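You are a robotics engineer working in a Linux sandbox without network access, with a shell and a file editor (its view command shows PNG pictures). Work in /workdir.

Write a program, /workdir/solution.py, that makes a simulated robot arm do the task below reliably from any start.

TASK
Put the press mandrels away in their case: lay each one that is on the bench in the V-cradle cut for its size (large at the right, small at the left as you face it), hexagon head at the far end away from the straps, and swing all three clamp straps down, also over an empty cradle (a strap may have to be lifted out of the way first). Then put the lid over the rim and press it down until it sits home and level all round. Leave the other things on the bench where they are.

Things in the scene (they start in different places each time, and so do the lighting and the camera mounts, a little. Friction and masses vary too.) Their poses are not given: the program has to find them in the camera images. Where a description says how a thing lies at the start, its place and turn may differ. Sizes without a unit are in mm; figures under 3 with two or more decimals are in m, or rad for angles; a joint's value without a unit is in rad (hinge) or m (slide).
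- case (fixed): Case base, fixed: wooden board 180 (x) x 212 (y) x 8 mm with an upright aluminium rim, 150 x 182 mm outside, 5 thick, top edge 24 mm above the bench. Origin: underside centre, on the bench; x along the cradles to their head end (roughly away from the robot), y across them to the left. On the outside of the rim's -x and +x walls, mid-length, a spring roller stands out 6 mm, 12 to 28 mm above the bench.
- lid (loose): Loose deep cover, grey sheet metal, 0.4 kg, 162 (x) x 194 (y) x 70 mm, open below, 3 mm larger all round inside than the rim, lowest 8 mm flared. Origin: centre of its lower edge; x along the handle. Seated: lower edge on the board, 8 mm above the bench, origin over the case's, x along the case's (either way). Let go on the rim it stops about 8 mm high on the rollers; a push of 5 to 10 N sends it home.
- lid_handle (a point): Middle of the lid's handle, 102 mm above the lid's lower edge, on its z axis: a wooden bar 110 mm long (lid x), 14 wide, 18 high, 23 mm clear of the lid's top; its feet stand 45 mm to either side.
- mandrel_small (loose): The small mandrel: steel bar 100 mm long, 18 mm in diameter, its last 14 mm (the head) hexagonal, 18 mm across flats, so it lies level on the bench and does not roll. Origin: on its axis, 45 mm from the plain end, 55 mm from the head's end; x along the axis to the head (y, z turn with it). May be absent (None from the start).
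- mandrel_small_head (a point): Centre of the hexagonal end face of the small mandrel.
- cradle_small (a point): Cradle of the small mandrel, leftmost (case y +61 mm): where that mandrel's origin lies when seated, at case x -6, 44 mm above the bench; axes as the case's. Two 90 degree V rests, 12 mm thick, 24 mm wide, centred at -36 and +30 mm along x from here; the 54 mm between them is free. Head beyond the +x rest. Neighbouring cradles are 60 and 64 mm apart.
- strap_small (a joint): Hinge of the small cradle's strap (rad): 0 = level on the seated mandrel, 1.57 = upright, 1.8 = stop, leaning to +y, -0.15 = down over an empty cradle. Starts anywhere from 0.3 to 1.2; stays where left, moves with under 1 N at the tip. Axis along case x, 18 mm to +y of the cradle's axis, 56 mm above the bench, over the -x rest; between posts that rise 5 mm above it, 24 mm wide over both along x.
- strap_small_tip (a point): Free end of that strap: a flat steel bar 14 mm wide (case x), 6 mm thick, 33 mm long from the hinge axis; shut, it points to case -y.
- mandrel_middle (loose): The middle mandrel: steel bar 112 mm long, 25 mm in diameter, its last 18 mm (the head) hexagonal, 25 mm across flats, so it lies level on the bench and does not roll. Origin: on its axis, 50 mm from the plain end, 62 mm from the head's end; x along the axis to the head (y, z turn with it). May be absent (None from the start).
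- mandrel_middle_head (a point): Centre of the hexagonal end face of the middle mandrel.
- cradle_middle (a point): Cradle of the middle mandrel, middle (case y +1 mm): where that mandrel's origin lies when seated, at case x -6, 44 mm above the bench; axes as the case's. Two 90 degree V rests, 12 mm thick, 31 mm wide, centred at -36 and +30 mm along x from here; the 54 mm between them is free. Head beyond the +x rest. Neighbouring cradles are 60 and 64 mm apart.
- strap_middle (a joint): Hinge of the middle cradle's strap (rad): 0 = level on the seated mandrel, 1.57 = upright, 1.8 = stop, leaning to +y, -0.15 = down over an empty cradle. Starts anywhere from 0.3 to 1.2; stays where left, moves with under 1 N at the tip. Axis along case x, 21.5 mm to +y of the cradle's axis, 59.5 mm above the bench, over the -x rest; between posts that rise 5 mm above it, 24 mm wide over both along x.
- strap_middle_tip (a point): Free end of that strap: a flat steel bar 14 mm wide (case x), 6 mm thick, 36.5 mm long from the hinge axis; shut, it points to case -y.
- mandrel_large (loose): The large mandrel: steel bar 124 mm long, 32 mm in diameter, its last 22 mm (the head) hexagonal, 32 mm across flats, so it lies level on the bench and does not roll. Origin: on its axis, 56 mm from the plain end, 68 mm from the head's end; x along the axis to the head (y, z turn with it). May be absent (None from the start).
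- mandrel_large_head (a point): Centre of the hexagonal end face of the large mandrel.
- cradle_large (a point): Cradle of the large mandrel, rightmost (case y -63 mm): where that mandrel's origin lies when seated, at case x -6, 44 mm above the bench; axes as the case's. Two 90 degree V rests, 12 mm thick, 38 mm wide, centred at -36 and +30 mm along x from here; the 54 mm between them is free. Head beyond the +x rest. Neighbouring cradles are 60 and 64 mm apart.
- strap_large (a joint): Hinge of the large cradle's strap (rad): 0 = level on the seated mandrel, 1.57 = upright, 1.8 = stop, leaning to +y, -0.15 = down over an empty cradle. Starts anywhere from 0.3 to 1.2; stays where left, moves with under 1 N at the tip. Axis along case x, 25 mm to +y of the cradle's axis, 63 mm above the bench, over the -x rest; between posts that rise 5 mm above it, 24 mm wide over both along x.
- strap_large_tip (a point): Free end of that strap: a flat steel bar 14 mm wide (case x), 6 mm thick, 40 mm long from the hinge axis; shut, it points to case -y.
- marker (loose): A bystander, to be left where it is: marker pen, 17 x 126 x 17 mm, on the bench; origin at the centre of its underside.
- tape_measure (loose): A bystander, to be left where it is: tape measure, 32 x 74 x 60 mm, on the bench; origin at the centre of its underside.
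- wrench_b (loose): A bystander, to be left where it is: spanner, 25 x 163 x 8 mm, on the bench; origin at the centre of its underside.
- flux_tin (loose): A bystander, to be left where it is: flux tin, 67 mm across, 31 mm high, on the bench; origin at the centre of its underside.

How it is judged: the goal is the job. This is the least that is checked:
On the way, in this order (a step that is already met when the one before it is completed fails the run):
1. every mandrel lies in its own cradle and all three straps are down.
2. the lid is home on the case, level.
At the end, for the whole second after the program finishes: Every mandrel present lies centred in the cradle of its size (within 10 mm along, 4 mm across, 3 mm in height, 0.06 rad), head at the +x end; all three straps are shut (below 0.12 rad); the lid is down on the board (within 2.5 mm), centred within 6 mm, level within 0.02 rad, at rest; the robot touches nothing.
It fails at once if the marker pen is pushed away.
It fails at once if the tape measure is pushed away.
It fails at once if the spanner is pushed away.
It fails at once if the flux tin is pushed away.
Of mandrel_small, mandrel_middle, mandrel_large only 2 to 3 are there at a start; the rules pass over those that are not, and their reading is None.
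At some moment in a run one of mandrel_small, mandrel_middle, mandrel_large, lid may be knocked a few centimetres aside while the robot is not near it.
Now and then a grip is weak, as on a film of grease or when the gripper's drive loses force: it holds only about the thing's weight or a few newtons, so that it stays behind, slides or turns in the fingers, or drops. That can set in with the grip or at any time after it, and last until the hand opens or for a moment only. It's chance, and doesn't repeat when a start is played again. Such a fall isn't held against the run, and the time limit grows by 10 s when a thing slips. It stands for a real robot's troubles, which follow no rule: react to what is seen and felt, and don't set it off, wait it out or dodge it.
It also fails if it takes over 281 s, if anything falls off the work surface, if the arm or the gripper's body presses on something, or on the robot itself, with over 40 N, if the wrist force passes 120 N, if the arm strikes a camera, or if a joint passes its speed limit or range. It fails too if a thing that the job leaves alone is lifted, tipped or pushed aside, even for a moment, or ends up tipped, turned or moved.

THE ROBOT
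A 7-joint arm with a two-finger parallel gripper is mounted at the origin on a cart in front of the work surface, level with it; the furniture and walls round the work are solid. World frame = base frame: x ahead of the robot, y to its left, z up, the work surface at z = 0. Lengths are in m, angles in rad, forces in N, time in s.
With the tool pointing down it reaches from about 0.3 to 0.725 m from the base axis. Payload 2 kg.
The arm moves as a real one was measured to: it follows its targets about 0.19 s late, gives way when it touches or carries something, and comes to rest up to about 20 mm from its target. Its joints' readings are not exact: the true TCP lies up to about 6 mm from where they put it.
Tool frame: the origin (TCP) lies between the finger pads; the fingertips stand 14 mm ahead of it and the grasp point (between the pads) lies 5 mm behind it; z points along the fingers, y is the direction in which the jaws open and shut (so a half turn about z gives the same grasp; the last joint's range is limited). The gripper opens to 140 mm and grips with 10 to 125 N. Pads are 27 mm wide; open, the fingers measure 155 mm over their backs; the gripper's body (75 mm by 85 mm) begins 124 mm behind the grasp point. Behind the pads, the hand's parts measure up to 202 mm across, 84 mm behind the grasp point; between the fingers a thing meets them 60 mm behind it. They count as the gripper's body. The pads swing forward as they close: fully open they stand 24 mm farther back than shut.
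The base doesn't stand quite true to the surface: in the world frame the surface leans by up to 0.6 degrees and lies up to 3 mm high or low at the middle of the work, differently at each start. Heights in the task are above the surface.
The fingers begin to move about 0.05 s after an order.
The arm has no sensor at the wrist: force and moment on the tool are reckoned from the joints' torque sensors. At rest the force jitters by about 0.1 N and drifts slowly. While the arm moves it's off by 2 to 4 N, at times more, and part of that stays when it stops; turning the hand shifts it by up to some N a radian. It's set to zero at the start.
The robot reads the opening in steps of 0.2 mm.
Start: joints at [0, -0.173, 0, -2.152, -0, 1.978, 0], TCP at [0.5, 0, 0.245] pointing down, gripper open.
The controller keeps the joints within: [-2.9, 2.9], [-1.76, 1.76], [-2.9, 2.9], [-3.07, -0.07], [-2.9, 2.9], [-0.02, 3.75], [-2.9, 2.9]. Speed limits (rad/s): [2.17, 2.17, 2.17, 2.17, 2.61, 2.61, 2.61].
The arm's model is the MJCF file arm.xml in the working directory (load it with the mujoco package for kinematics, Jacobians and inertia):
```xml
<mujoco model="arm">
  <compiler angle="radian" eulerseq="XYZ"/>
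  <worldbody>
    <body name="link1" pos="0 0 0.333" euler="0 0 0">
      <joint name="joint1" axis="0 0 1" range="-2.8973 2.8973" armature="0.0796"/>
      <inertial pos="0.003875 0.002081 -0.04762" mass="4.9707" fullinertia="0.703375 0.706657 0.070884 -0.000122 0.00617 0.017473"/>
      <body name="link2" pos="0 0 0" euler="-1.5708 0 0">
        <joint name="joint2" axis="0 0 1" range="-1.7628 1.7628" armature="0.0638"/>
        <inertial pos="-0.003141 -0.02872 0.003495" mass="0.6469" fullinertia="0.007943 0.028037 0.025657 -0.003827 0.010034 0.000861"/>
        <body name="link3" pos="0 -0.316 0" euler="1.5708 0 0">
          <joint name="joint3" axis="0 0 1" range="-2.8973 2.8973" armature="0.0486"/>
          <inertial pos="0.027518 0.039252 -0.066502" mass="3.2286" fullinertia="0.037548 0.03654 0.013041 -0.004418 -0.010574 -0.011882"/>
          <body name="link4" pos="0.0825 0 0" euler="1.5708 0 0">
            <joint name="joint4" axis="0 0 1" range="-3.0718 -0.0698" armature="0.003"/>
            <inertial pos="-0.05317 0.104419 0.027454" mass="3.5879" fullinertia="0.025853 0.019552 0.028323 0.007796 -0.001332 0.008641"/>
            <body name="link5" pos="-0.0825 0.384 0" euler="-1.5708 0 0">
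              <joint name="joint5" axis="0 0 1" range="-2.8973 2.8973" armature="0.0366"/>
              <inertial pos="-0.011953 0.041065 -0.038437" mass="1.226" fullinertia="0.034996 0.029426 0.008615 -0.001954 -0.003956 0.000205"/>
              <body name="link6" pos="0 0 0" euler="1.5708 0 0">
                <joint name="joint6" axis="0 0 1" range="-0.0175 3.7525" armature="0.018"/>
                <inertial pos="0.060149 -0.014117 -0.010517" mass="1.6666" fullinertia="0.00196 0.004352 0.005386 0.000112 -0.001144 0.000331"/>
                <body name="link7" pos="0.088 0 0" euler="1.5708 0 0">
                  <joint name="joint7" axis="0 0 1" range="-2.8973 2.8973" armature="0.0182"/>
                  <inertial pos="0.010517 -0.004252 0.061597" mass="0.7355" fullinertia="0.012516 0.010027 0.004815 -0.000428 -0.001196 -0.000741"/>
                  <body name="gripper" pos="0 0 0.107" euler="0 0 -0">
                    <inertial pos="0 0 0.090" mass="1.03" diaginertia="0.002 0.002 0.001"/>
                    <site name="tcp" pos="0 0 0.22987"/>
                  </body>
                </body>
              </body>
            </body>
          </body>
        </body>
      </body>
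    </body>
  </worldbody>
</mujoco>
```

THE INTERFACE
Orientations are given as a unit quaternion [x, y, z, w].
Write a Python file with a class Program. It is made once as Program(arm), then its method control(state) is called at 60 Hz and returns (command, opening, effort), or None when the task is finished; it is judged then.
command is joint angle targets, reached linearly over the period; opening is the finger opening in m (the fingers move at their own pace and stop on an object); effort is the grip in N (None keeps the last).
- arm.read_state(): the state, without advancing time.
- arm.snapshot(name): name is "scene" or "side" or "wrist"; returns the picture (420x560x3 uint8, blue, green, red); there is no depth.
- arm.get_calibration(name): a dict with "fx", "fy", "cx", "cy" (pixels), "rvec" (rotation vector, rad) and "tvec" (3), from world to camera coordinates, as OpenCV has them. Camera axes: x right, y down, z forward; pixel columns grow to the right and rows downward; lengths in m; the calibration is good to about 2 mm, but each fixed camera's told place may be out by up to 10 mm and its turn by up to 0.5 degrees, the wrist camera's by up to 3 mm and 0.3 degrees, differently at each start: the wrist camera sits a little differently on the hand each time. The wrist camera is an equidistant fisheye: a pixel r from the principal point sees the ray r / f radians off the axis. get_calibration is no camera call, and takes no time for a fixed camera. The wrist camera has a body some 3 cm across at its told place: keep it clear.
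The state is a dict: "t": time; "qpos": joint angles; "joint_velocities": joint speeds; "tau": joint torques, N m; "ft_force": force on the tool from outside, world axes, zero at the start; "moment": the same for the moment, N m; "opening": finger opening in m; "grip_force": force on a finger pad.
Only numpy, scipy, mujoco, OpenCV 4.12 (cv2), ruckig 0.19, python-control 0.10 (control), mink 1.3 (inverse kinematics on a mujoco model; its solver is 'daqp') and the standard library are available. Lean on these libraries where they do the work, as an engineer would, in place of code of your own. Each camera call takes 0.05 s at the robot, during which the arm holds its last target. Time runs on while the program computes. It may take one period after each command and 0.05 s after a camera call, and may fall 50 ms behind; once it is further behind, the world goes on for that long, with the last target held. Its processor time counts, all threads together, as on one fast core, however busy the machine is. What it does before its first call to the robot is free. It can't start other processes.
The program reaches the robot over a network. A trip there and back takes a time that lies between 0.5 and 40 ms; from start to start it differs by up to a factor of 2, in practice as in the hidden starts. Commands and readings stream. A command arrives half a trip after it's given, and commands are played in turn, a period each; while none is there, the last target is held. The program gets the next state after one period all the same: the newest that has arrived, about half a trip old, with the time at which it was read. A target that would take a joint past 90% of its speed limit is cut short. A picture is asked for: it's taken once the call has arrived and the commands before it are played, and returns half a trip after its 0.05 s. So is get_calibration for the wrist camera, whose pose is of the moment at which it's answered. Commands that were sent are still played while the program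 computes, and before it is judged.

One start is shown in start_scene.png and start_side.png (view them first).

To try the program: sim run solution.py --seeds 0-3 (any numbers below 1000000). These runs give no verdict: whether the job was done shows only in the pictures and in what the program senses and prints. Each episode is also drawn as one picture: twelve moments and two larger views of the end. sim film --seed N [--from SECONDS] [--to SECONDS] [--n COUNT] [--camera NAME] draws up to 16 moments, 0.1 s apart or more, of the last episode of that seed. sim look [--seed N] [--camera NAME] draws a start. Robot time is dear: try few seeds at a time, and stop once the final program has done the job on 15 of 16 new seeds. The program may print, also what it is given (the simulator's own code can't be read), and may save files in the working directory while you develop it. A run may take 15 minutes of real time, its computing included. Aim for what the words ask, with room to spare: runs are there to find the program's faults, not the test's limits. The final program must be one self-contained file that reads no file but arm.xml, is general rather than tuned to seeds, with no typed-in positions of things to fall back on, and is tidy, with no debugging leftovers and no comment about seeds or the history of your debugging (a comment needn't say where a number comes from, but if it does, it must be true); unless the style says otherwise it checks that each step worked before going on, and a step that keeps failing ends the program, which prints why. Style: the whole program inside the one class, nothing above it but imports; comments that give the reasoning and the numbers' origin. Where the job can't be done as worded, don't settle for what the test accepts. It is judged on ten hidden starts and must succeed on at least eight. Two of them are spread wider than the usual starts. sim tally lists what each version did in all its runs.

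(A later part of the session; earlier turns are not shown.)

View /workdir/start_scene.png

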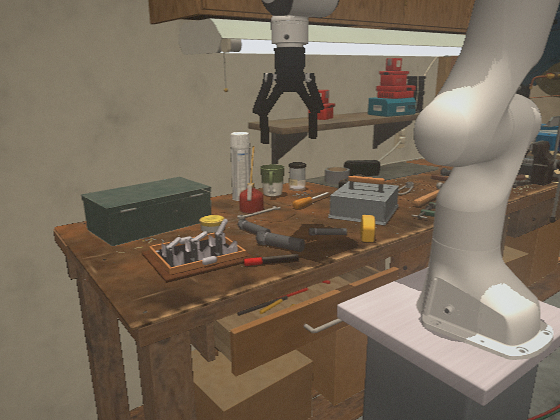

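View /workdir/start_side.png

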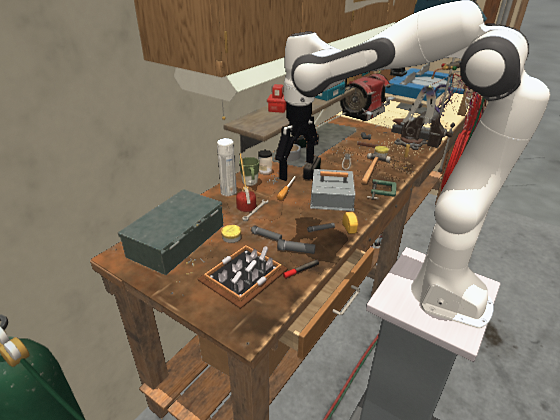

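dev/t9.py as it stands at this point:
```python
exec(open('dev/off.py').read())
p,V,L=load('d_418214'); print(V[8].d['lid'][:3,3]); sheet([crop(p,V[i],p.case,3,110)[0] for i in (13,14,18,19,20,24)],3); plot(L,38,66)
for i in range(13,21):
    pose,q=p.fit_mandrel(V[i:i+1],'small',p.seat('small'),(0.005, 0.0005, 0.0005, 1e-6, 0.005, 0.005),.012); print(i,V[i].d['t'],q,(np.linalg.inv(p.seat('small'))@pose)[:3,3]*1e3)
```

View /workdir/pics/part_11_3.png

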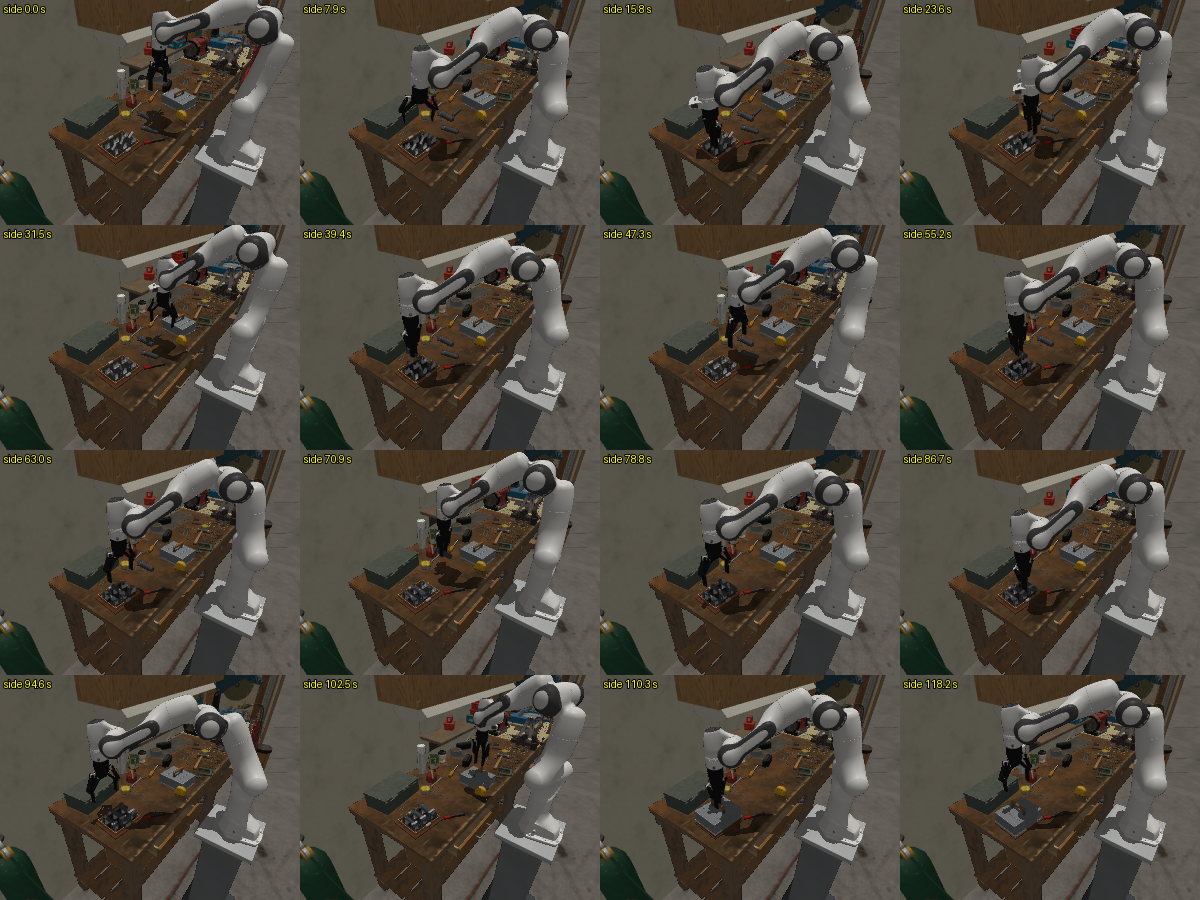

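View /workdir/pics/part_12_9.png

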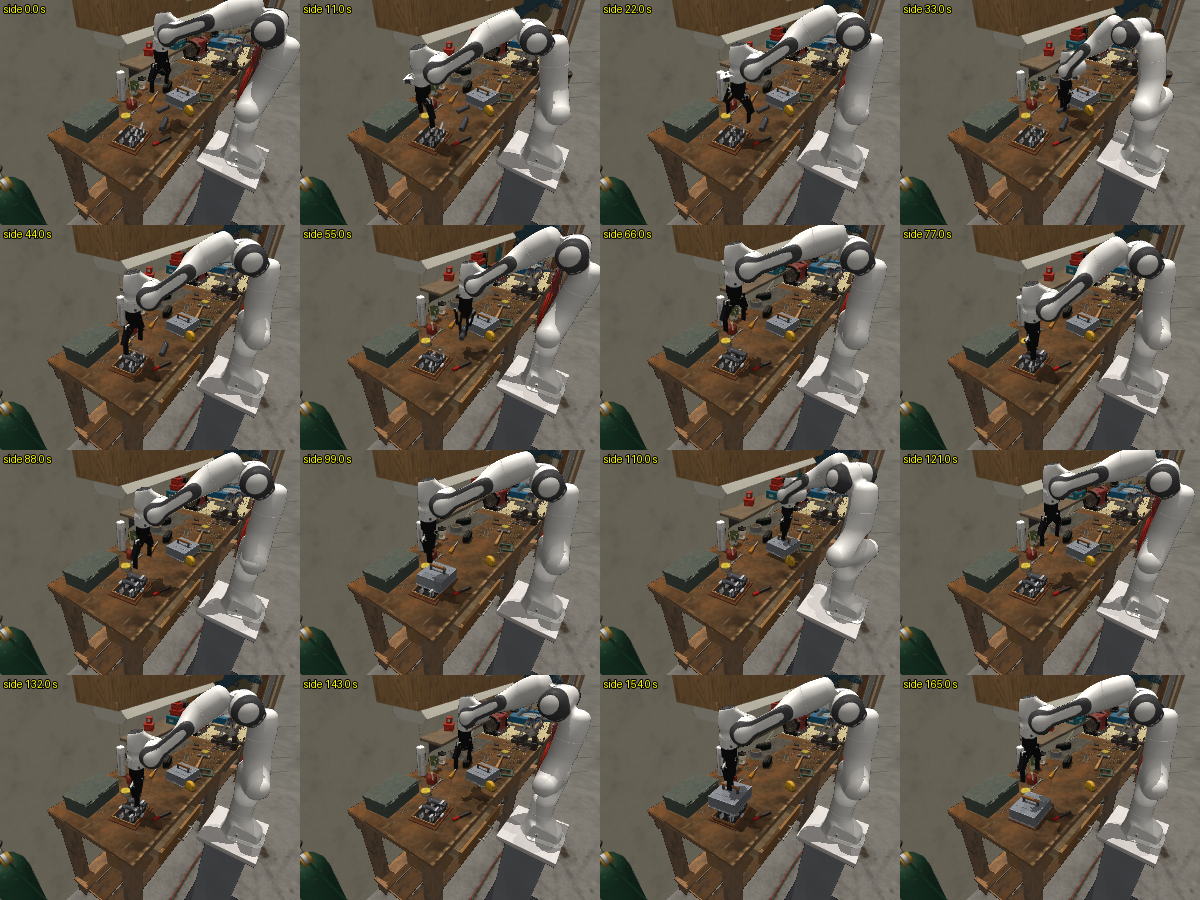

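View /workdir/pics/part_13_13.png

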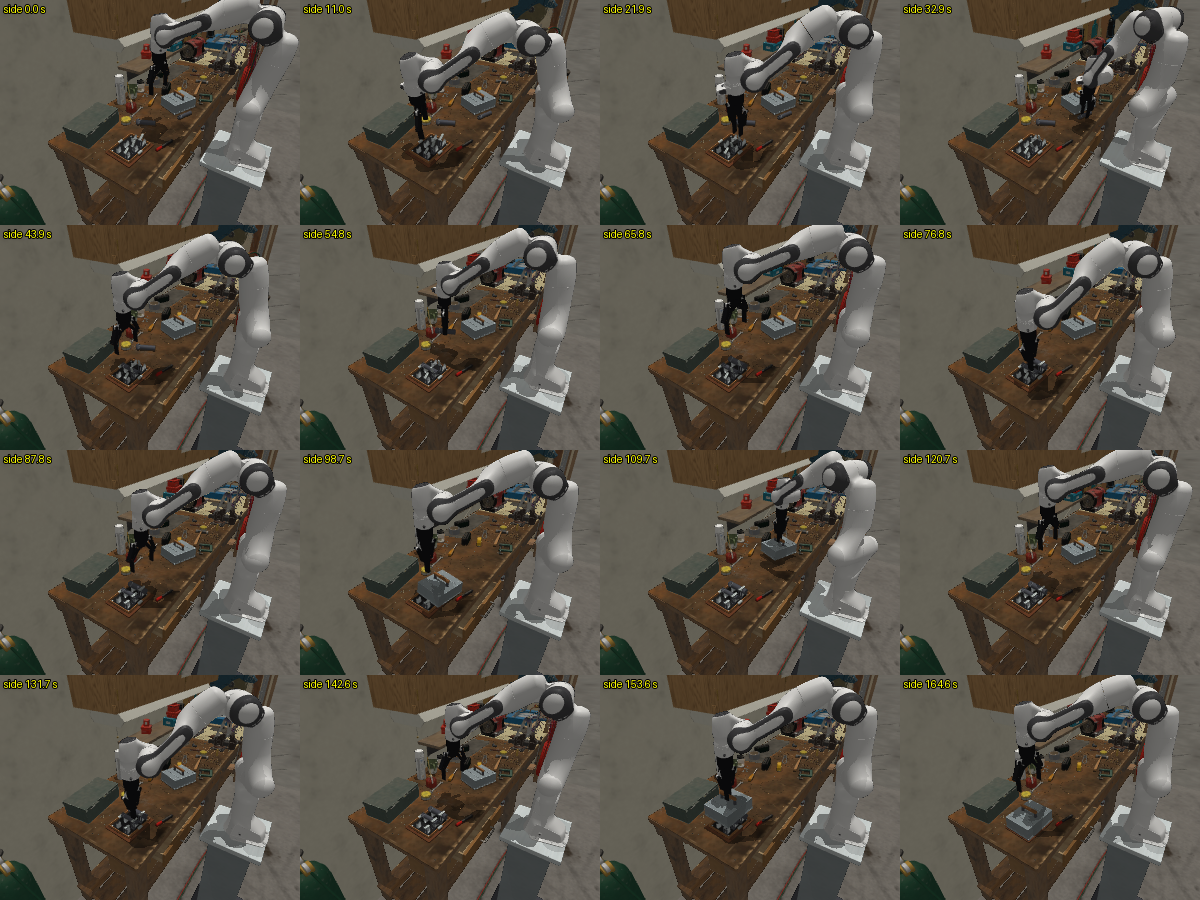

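```bash
cd /workdir && python - <<'E'
import cv2,numpy as np
rows=[]
for f in ['part_11_3','part_12_9','part_13_13']:
    im=cv2.imread(f'pics/{f}.png'); T=[im[r*225:(r+1)*225,c*300:(c+1)*300] for r in range(4) for c in range(4)]
    cr=lambda t: cv2.resize(t[80:170,100:220],None,fx=4,fy=4,interpolation=cv2.INTER_CUBIC)
    rows.append(np.hstack([cr(T[0]),cr(T[15]),cr(np.clip(cv2.absdiff(T[0],T[15]).astype(int)*3,0,255).astype(np.uint8))]))
cv2.imwrite('s.png',np.vstack(rows))
E
sim film --seed 3 --n 1 --from 0 --to 0.1 --camera scene; python -c "
import cv2,glob,os;f=max(glob.glob('/workdir/pics/part*'),key=os.path.getmtime);print(f,cv2.imread(f).shape)"
```

View /workdir/s.png

```text
picture: /workdir/pics/part_14_3.png
/workdir/pics/part_14_3.png (450, 1200, 3)
```

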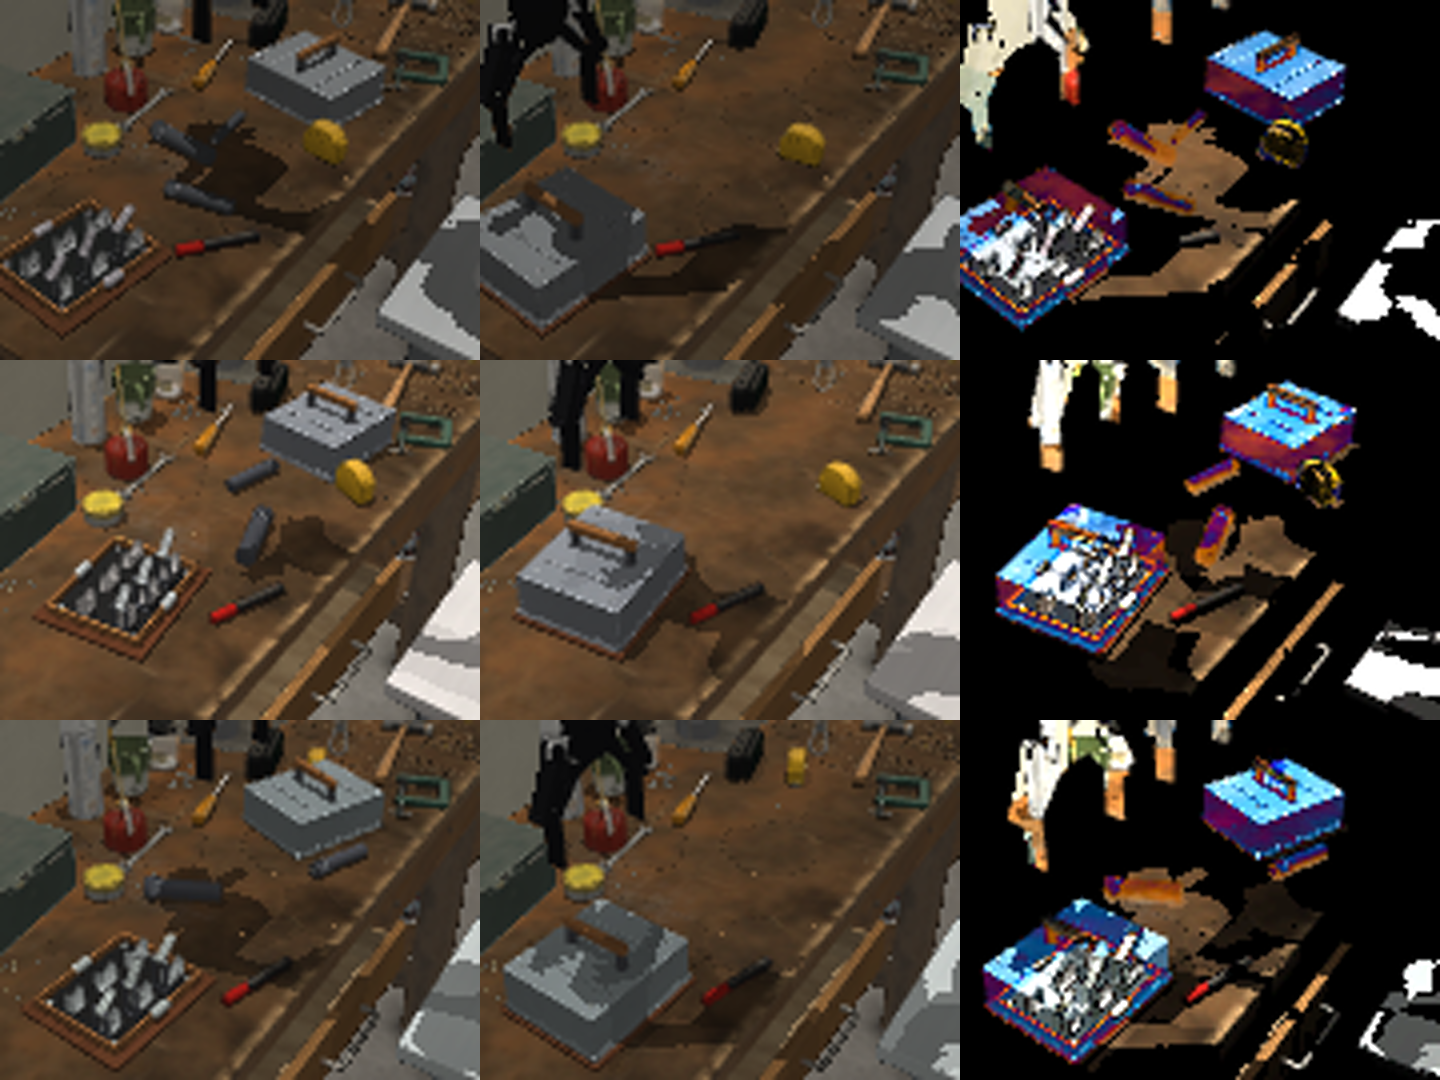

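```bash
cd /workdir && python - <<'E'
import cv2,numpy as np
for f,T in [('part_11_3',118.2),('part_12_9',165.)]:
    im=cv2.imread(f'pics/{f}.png'); 
    for i in range(16):
        t=im[i//4*225:(i//4+1)*225,i%4*300:(i%4+1)*300][105:130,170:200].astype(float)
        m=(t[...,2]>90)&(t[...,0]<.3*t[...,2])&(t[...,1]>.65*t[...,2]); y,x=np.nonzero(m)
        print(f,round(i*T/15,1),len(x),x.mean().round(2) if len(x) else None,y.mean().round(2) if len(x) else None)
E
```

```text
part_11_3 0.0 51 11.45 8.69
part_11_3 7.9 48 11.31 8.44
part_11_3 15.8 48 11.31 8.44
part_11_3 23.6 48 11.31 8.44
part_11_3 31.5 48 11.31 8.44
part_11_3 39.4 53 10.43 9.6
part_11_3 47.3 51 10.41 9.51
part_11_3 55.2 51 10.41 9.51
part_11_3 63.0 51 10.41 9.51
part_11_3 70.9 51 10.41 9.51
part_11_3 78.8 51 10.41 9.51
part_11_3 86.7 51 10.41 9.51
part_11_3 94.6 51 10.41 9.51
part_11_3 102.4 29 12.1 9.24
part_11_3 110.3 53 10.4 9.28
part_11_3 118.2 55 10.42 9.33
part_12_9 0.0 73 18.49 4.59
part_12_9 11.0 73 18.49 4.59
part_12_9 22.0 73 18.49 4.59
part_12_9 33.0 67 18.78 4.58
part_12_9 44.0 75 19.89 5.23
part_12_9 55.0 75 19.89 5.23
part_12_9 66.0 75 19.89 5.23
part_12_9 77.0 75 19.89 5.23
part_12_9 88.0 75 19.89 5.23
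part_12_9 99.0 77 19.7 5.18
part_12_9 110.0 71 19.61 5.21
part_12_9 121.0 76 19.83 5.24
part_12_9 132.0 76 19.83 5.24
part_12_9 143.0 76 19.83 5.24
part_12_9 154.0 77 19.7 5.18
part_12_9 165.0 77 19.7 5.18
```

```bash
cd /workdir && sim film --seed 3 --from 31.5 --to 39.5 --n 16 --camera side; sim film --seed 9 --from 29 --to 44 --n 16 --camera side
```

```text
picture: /workdir/pics/part_15_3.png
picture: /workdir/pics/part_16_9.png
```

View /workdir/pics/part_15_3.png

View /workdir/pics/part_16_9.png

```bash
cd /workdir && python - <<'E'
import cv2,numpy as np
for f,t0,t1 in [('part_15_3',31.5,39.5),('part_16_9',29,44)]:
    im=cv2.imread(f'pics/{f}.png'); 
    for i in range(16):
        T=im[i//4*225:(i//4+1)*225,i%4*300:(i%4+1)*300]; t=T[105:130,170:200].astype(float)
        m=(t[...,2]>90)&(t[...,0]<.3*t[...,2])&(t[...,1]>.65*t[...,2]); y,x=np.nonzero(m)
        h=T[82:102,165:200].astype(float); k=(h[...,0]>=h[...,2])&(h[...,0]>95)&(h[...,0]<180); yy,xx=np.nonzero(k)
        print(f,round(t0+i*(t1-t0)/15,1),'tape',len(x),x.mean().round(2),y.mean().round(2),'lid',len(xx),xx.mean().round(1),yy.mean().round(1))
E
```

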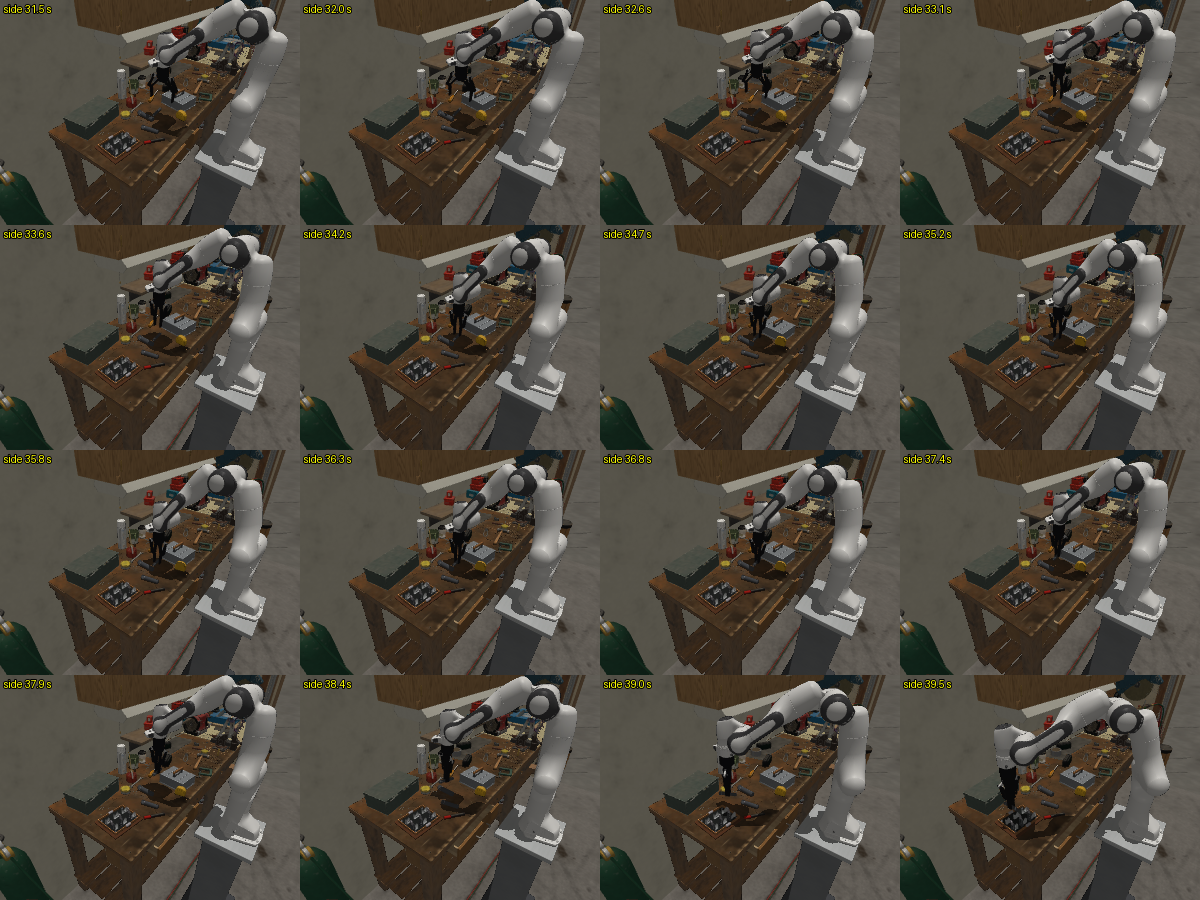

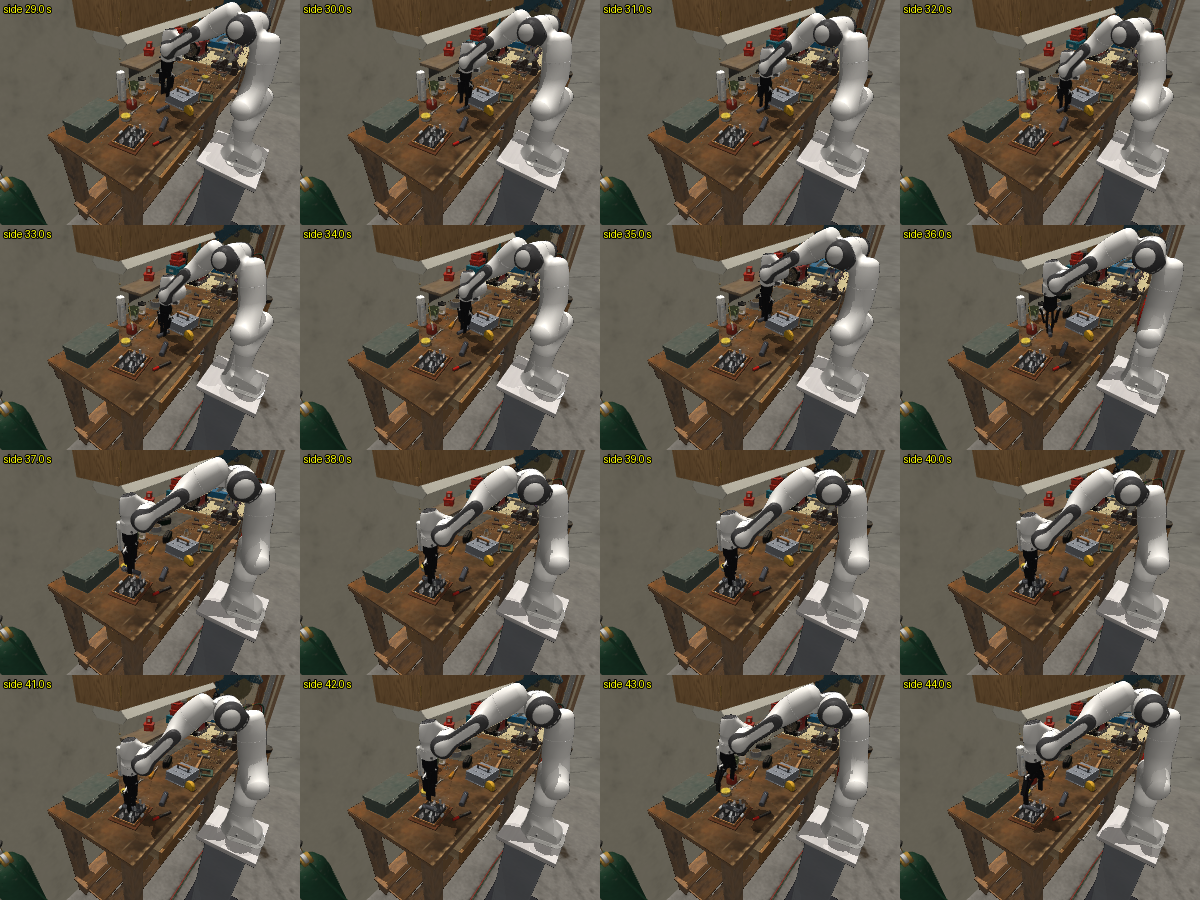

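```text
part_15_3 31.5 tape 48 11.31 8.44 lid 154 15.6 14.7
part_15_3 32.0 tape 48 11.31 8.44 lid 154 16.0 14.7
part_15_3 32.6 tape 48 11.31 8.44 lid 187 14.7 13.9
part_15_3 33.1 tape 48 11.31 8.44 lid 198 13.9 13.8
part_15_3 33.6 tape 48 11.31 8.44 lid 197 13.9 13.8
part_15_3 34.2 tape 31 10.9 7.45 lid 191 14.4 13.9
part_15_3 34.7 tape 12 10.42 7.67 lid 134 12.7 15.8
part_15_3 35.2 tape 9 11.22 7.67 lid 134 12.9 15.8
part_15_3 35.8 tape 9 11.22 7.67 lid 134 12.9 15.8
part_15_3 36.3 tape 9 11.22 7.67 lid 137 12.7 15.8
part_15_3 36.8 tape 11 10.27 7.91 lid 139 12.5 15.8
part_15_3 37.4 tape 25 9.56 8.36 lid 143 12.1 15.8
part_15_3 37.9 tape 49 10.55 9.53 lid 143 12.1 15.8
part_15_3 38.4 tape 49 10.39 9.47 lid 143 12.1 15.8
part_15_3 39.0 tape 50 10.44 9.56 lid 143 12.1 15.8
part_15_3 39.5 tape 50 10.44 9.56 lid 142 12.0 15.7
part_16_9 29.0 tape 66 18.8 4.56 lid 197 17.1 12.2
part_16_9 30.0 tape 65 18.88 4.6 lid 187 17.8 12.2
part_16_9 31.0 tape 65 18.88 4.6 lid 184 17.9 12.2
part_16_9 32.0 tape 67 18.78 4.58 lid 185 17.8 12.2
part_16_9 33.0 tape 67 18.78 4.58 lid 185 17.9 12.2
part_16_9 34.0 tape 65 18.88 4.6 lid 191 17.5 12.2
part_16_9 35.0 tape 66 18.8 4.56 lid 201 16.8 12.2
part_16_9 36.0 tape 73 18.49 4.59 lid 206 16.5 12.2
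part_16_9 37.0 tape 73 18.49 4.59 lid 205 16.6 12.2
part_16_9 38.0 tape 73 18.49 4.59 lid 206 16.5 12.2
part_16_9 39.0 tape 73 18.49 4.59 lid 205 16.6 12.2
part_16_9 40.0 tape 73 18.49 4.59 lid 206 16.5 12.2
part_16_9 41.0 tape 76 19.83 5.24 lid 203 16.6 13.7
part_16_9 42.0 tape 76 19.83 5.24 lid 203 16.6 13.7
part_16_9 43.0 tape 76 19.83 5.24 lid 203 16.6 13.7
part_16_9 44.0 tape 75 19.89 5.23 lid 204 16.5 13.7
```

```bash
cd /workdir && python - <<'E'
exec(open('dev/off.py').read())
for tag in ['b_610186','c_610186']:
    f=open(f'data/{tag}.pkl','rb'); V=[];L=[]
    while True:
        try: r=pickle.load(f)
        except Exception: break
        if r[0]=='view': V.append(r[1])
        elif r[0]=='log': L.append(r[1])
    L=np.vstack(L); print(tag)
    for v in V:
        if v.get('lid') is not None: print('  view',round(v['t'],1),'lid',v['lid'][:3,3],round(np.arctan2(v['lid'][1,0],v['lid'][0,0]),2),'small',v['mandrels'].get('small',np.eye(4))[:3,3])
    for r in L[(L[:,0]>33)&(L[:,0]<36)][::6]: print(r[:11])
E
sim film --seed 3 --from 33.8 --to 35.3 --n 16 --camera wrist
```

```text
b_610186
  view 27.9 lid [ 0.486 -0.262  0.   ] -1.74 small [ 0.544 -0.068  0.009]
  view 29.3 lid [ 0.486 -0.262  0.   ] -1.74 small [ 0.544 -0.068  0.009]
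  view 31.4 lid [ 0.486 -0.262  0.   ] -1.74 small [ 0.544 -0.068  0.009]
  view 32.4 lid [ 0.486 -0.262  0.   ] -1.74 small [ 0.544 -0.068  0.009]
  view 40.4 lid [ 0.486 -0.262  0.   ] -1.74 small [ 0.544 -0.068  0.009]
  view 41.5 lid [ 0.486 -0.262  0.   ] -1.74 small [ 0.544 -0.068  0.009]
  view 43.0 lid [ 0.486 -0.262  0.   ] -1.74 small [ 0.544 -0.068  0.009]
  view 44.0 lid [ 0.486 -0.262  0.   ] -1.74 small [ 0.544 -0.068  0.009]
  view 51.0 lid [ 0.486 -0.262  0.   ] -1.74 small [ 0.544 -0.068  0.009]
  view 52.2 lid [ 0.486 -0.262  0.   ] -1.74 small [ 0.544 -0.068  0.009]
  view 53.9 lid [ 0.486 -0.262  0.   ] -1.74 small [ 0.544 -0.068  0.009]
  view 54.8 lid [ 0.486 -0.262  0.   ] -1.74 small [ 0.544 -0.068  0.009]
  view 62.4 lid [ 0.486 -0.262  0.   ] -1.74 small [ 0.544 -0.068  0.009]
  view 63.5 lid [ 0.486 -0.262  0.   ] -1.74 small [ 0.544 -0.068  0.009]
  view 78.9 lid [ 0.486 -0.262  0.   ] -1.74 small [ 0.544 -0.068  0.009]
  view 80.0 lid [ 0.486 -0.262  0.   ] -1.74 small [ 0.544 -0.068  0.009]
  view 86.1 lid [ 0.486 -0.262  0.   ] -1.74 small [ 0.544 -0.068  0.009]
  view 87.2 lid [ 0.486 -0.262  0.   ] -1.74 small [ 0.544 -0.068  0.009]
  view 92.9 lid [ 0.486 -0.262  0.   ] -1.74 small [ 0.544 -0.068  0.009]
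  view 94.1 lid [ 0.486 -0.262  0.   ] -1.74 small [ 0.544 -0.068  0.009]
[33.008  0.544 -0.07   0.135  0.545 -0.069  0.135 -1.183 -0.028 -0.664  0.036]
[33.108  0.544 -0.069  0.135  0.545 -0.069  0.135 -0.824  0.428 -0.321  0.036]
[33.208  0.544 -0.069  0.133  0.545 -0.069  0.133 -1.156  0.265  0.295  0.036]
[33.308  0.544 -0.069  0.125  0.545 -0.069  0.125 -1.355 -0.196 -0.011  0.036]
[33.408  0.544 -0.069  0.113  0.545 -0.069  0.114 -1.921 -2.2   -0.735  0.036]
[33.508  0.544 -0.07   0.101  0.545 -0.069  0.102 -2.728 -0.767 -1.629  0.036]
[33.608  0.544 -0.07   0.089  0.545 -0.069  0.09  -2.091 -0.338 -0.985  0.036]
[33.708  0.544 -0.07   0.077  0.545 -0.069  0.078 -1.874  0.085 -1.618  0.036]
[33.808  0.544 -0.07   0.065  0.545 -0.07   0.066 -1.355 -0.284 -1.142  0.036]
[33.908  0.544 -0.07   0.053  0.545 -0.07   0.054 -1.867 -0.364 -0.747  0.036]
[34.008  0.544 -0.07   0.041  0.545 -0.07   0.042 -2.496  0.022 -1.056  0.036]
[34.108  0.544 -0.07   0.03   0.545 -0.07   0.03  -1.051 -0.847 -1.594  0.036]
[34.208  0.545 -0.07   0.024  0.545 -0.07   0.024 -0.904 -0.309 -1.53   0.036]
[34.308  0.545 -0.07   0.024  0.545 -0.07   0.023 -0.7   -0.274 -0.423  0.036]
[34.408  0.545 -0.07   0.023  0.545 -0.07   0.023 -0.89  -0.119 -0.587  0.036]
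[34.508  0.545 -0.07   0.023  0.545 -0.07   0.023 -0.839 -0.049 -0.42   0.036]
[34.608  0.545 -0.069  0.022  0.545 -0.07   0.022 -0.928 -0.059 -1.07   0.036]
[34.708  0.544 -0.069  0.02   0.545 -0.07   0.02  -0.821 -0.513 -1.052  0.036]
[34.808  0.544 -0.069  0.018  0.545 -0.07   0.018 -0.529 -0.034 -0.78   0.036]
[34.908  0.545 -0.069  0.016  0.545 -0.069  0.016 -1.02  -0.698 -1.032  0.036]
[35.008  0.545 -0.069  0.014  0.545 -0.069  0.014 -1.376 -1.018 -1.42   0.036]
[35.108  0.545 -0.069  0.012  0.545 -0.069  0.012 -1.436 -0.722 -1.094  0.036]
[35.208  0.545 -0.069  0.011  0.545 -0.069  0.01  -3.543 -0.529  4.883  0.036]
[35.308  0.545 -0.069  0.011  0.545 -0.069  0.008 -3.718 -0.594  3.839  0.036]
[35.408  0.545 -0.069  0.011  0.545 -0.069  0.007 -3.656 -0.48   4.22   0.036]
[35.508  0.545 -0.069  0.011  0.545 -0.069  0.007 -3.655 -0.564  4.126  0.036]
[35.608  0.545 -0.069  0.012  0.545 -0.069  0.008 -1.655 -0.8   -1.592  0.036]
[35.708  0.545 -0.069  0.013  0.545 -0.069  0.011 -1.162 -1.165 -0.489  0.036]
[35.808  0.545 -0.069  0.013  0.545 -0.069  0.013 -0.986 -0.924 -1.241  0.036]
[35.908  0.545 -0.069  0.013  0.545 -0.069  0.013 -0.829 -0.889 -0.926  0.036]
c_610186
  view 28.1 lid [ 0.486 -0.262  0.   ] -1.74 small [ 0.544 -0.068  0.009]
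  view 29.4 lid [ 0.486 -0.262  0.   ] -1.74 small [ 0.544 -0.068  0.009]
  view 31.6 lid [ 0.486 -0.262  0.   ] -1.74 small [ 0.544 -0.068  0.009]
  view 32.5 lid [ 0.486 -0.262  0.   ] -1.74 small [ 0.544 -0.068  0.009]
  view 39.9 lid [ 0.486 -0.262  0.   ] -1.74 small [ 0.544 -0.068  0.009]
  view 45.2 lid [ 0.486 -0.262  0.   ] -1.74 small [ 0.544 -0.068  0.009]
  view 46.3 lid [ 0.486 -0.262  0.   ] -1.74 small [ 0.544 -0.068  0.009]
  view 47.9 lid [ 0.486 -0.262  0.   ] -1.74 small [ 0.544 -0.068  0.009]
  view 48.8 lid [ 0.486 -0.262  0.   ] -1.74 small [ 0.544 -0.068  0.009]
  view 55.5 lid [ 0.486 -0.262  0.   ] -1.74 small [ 0.544 -0.068  0.009]
  view 61.1 lid [ 0.486 -0.262  0.   ] -1.74 small [ 0.544 -0.068  0.009]
  view 62.5 lid [ 0.486 -0.262  0.   ] -1.74 small [ 0.544 -0.068  0.009]
  view 64.2 lid [ 0.486 -0.262  0.   ] -1.74 small [ 0.544 -0.068  0.009]
  view 65.1 lid [ 0.486 -0.262  0.   ] -1.74 small [ 0.544 -0.068  0.009]
  view 71.9 lid [ 0.486 -0.262  0.   ] -1.74 small [ 0.544 -0.068  0.009]
  view 78.0 lid [ 0.486 -0.262  0.   ] -1.74 small [ 0.544 -0.068  0.009]
  view 79.2 lid [ 0.486 -0.262  0.   ] -1.74 small [ 0.544 -0.068  0.009]
  view 94.3 lid [ 0.486 -0.262  0.   ] -1.74 small [ 0.544 -0.068  0.009]
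  view 95.5 lid [ 0.486 -0.262  0.   ] -1.74 small [ 0.544 -0.068  0.009]
  view 98.1 lid [ 0.486 -0.262  0.   ] -1.74 small [ 0.544 -0.068  0.009]
  view 99.2 lid [ 0.486 -0.262  0.   ] -1.74 small [ 0.544 -0.068  0.009]
  view 107.8 lid [ 0.486 -0.262  0.   ] -1.74 small [ 0.544 -0.068  0.009]
  view 115.7 lid [ 0.486 -0.262  0.   ] -1.74 small [ 0.544 -0.068  0.009]
  view 116.7 lid [ 0.486 -0.262  0.   ] -1.74 small [ 0.544 -0.068  0.009]
[33.008  0.547 -0.066  0.135  0.547 -0.066  0.135 -2.2   -0.23  -0.638  0.068]
[33.108  0.545 -0.069  0.135  0.545 -0.069  0.135 -2.004  0.133 -0.228  0.043]
[33.208  0.544 -0.069  0.135  0.545 -0.069  0.135 -1.65   1.023 -0.55   0.036]
[33.308  0.544 -0.069  0.135  0.545 -0.069  0.135 -1.62   0.985  0.048  0.036]
[33.408  0.544 -0.069  0.13   0.545 -0.069  0.13  -1.924 -1.047  0.973  0.036]
[33.508  0.544 -0.069  0.12   0.545 -0.069  0.12  -2.801 -0.58  -1.083  0.036]
[33.608  0.544 -0.07   0.107  0.545 -0.069  0.108 -2.098 -0.322 -0.931  0.036]
[33.708  0.544 -0.07   0.095  0.545 -0.069  0.096 -1.838  0.155 -1.68   0.036]
[33.808  0.544 -0.07   0.083  0.545 -0.069  0.084 -1.387 -0.28  -1.104  0.036]
[33.908  0.544 -0.07   0.071  0.545 -0.069  0.072 -1.868 -0.362 -0.782  0.036]
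[34.008  0.544 -0.07   0.059  0.545 -0.069  0.06  -2.5    0.017 -1.083  0.036]
[34.108  0.544 -0.07   0.047  0.545 -0.069  0.048 -1.044 -0.939 -0.491  0.036]
[34.208  0.544 -0.07   0.035  0.545 -0.069  0.036 -0.929 -0.433 -0.985  0.036]
[34.308  0.544 -0.07   0.026  0.545 -0.069  0.027 -1.166 -0.501 -2.737  0.036]
[34.408  0.545 -0.07   0.024  0.545 -0.069  0.024 -1.499  0.158 -1.249  0.036]
[34.508  0.545 -0.07   0.024  0.545 -0.07   0.023 -1.364  0.285 -0.953  0.036]
[34.608  0.545 -0.07   0.024  0.545 -0.07   0.023 -1.313  0.168 -0.963  0.036]
[34.708  0.545 -0.069  0.023  0.545 -0.069  0.023 -1.173  0.048 -0.551  0.036]
[34.808  0.544 -0.069  0.021  0.545 -0.069  0.021 -0.819  0.429 -0.626  0.036]
[34.908  0.544 -0.069  0.019  0.545 -0.069  0.019 -1.283 -0.319 -0.85   0.036]
[35.008  0.545 -0.069  0.017  0.545 -0.069  0.017 -1.575 -0.723 -1.336  0.036]
[35.108  0.545 -0.069  0.015  0.545 -0.069  0.015 -1.628 -0.471 -0.974  0.036]
[35.208  0.545 -0.069  0.013  0.545 -0.069  0.013 -1.34  -0.629 -0.917  0.036]
[35.308  0.545 -0.069  0.011  0.545 -0.069  0.011 -5.553  0.292 13.319  0.036]
[35.408  0.545 -0.069  0.011  0.545 -0.069  0.009 -4.077 -0.611  3.749  0.036]
[35.508  0.545 -0.069  0.011  0.545 -0.069  0.008 -4.132 -0.655  4.426  0.036]
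[35.608  0.545 -0.069  0.011  0.545 -0.069  0.008 -4.088 -0.585  4.121  0.036]
[35.708  0.545 -0.069  0.011  0.545 -0.069  0.008 -3.359 -0.817  1.526  0.036]
[35.808  0.545 -0.069  0.012  0.545 -0.069  0.011 -1.616 -0.532 -1.132  0.036]
[35.908  0.545 -0.069  0.013  0.545 -0.069  0.013 -1.421 -0.504 -1.167  0.036]
picture: /workdir/pics/part_17_3.png
```

View /workdir/pics/part_17_3.png

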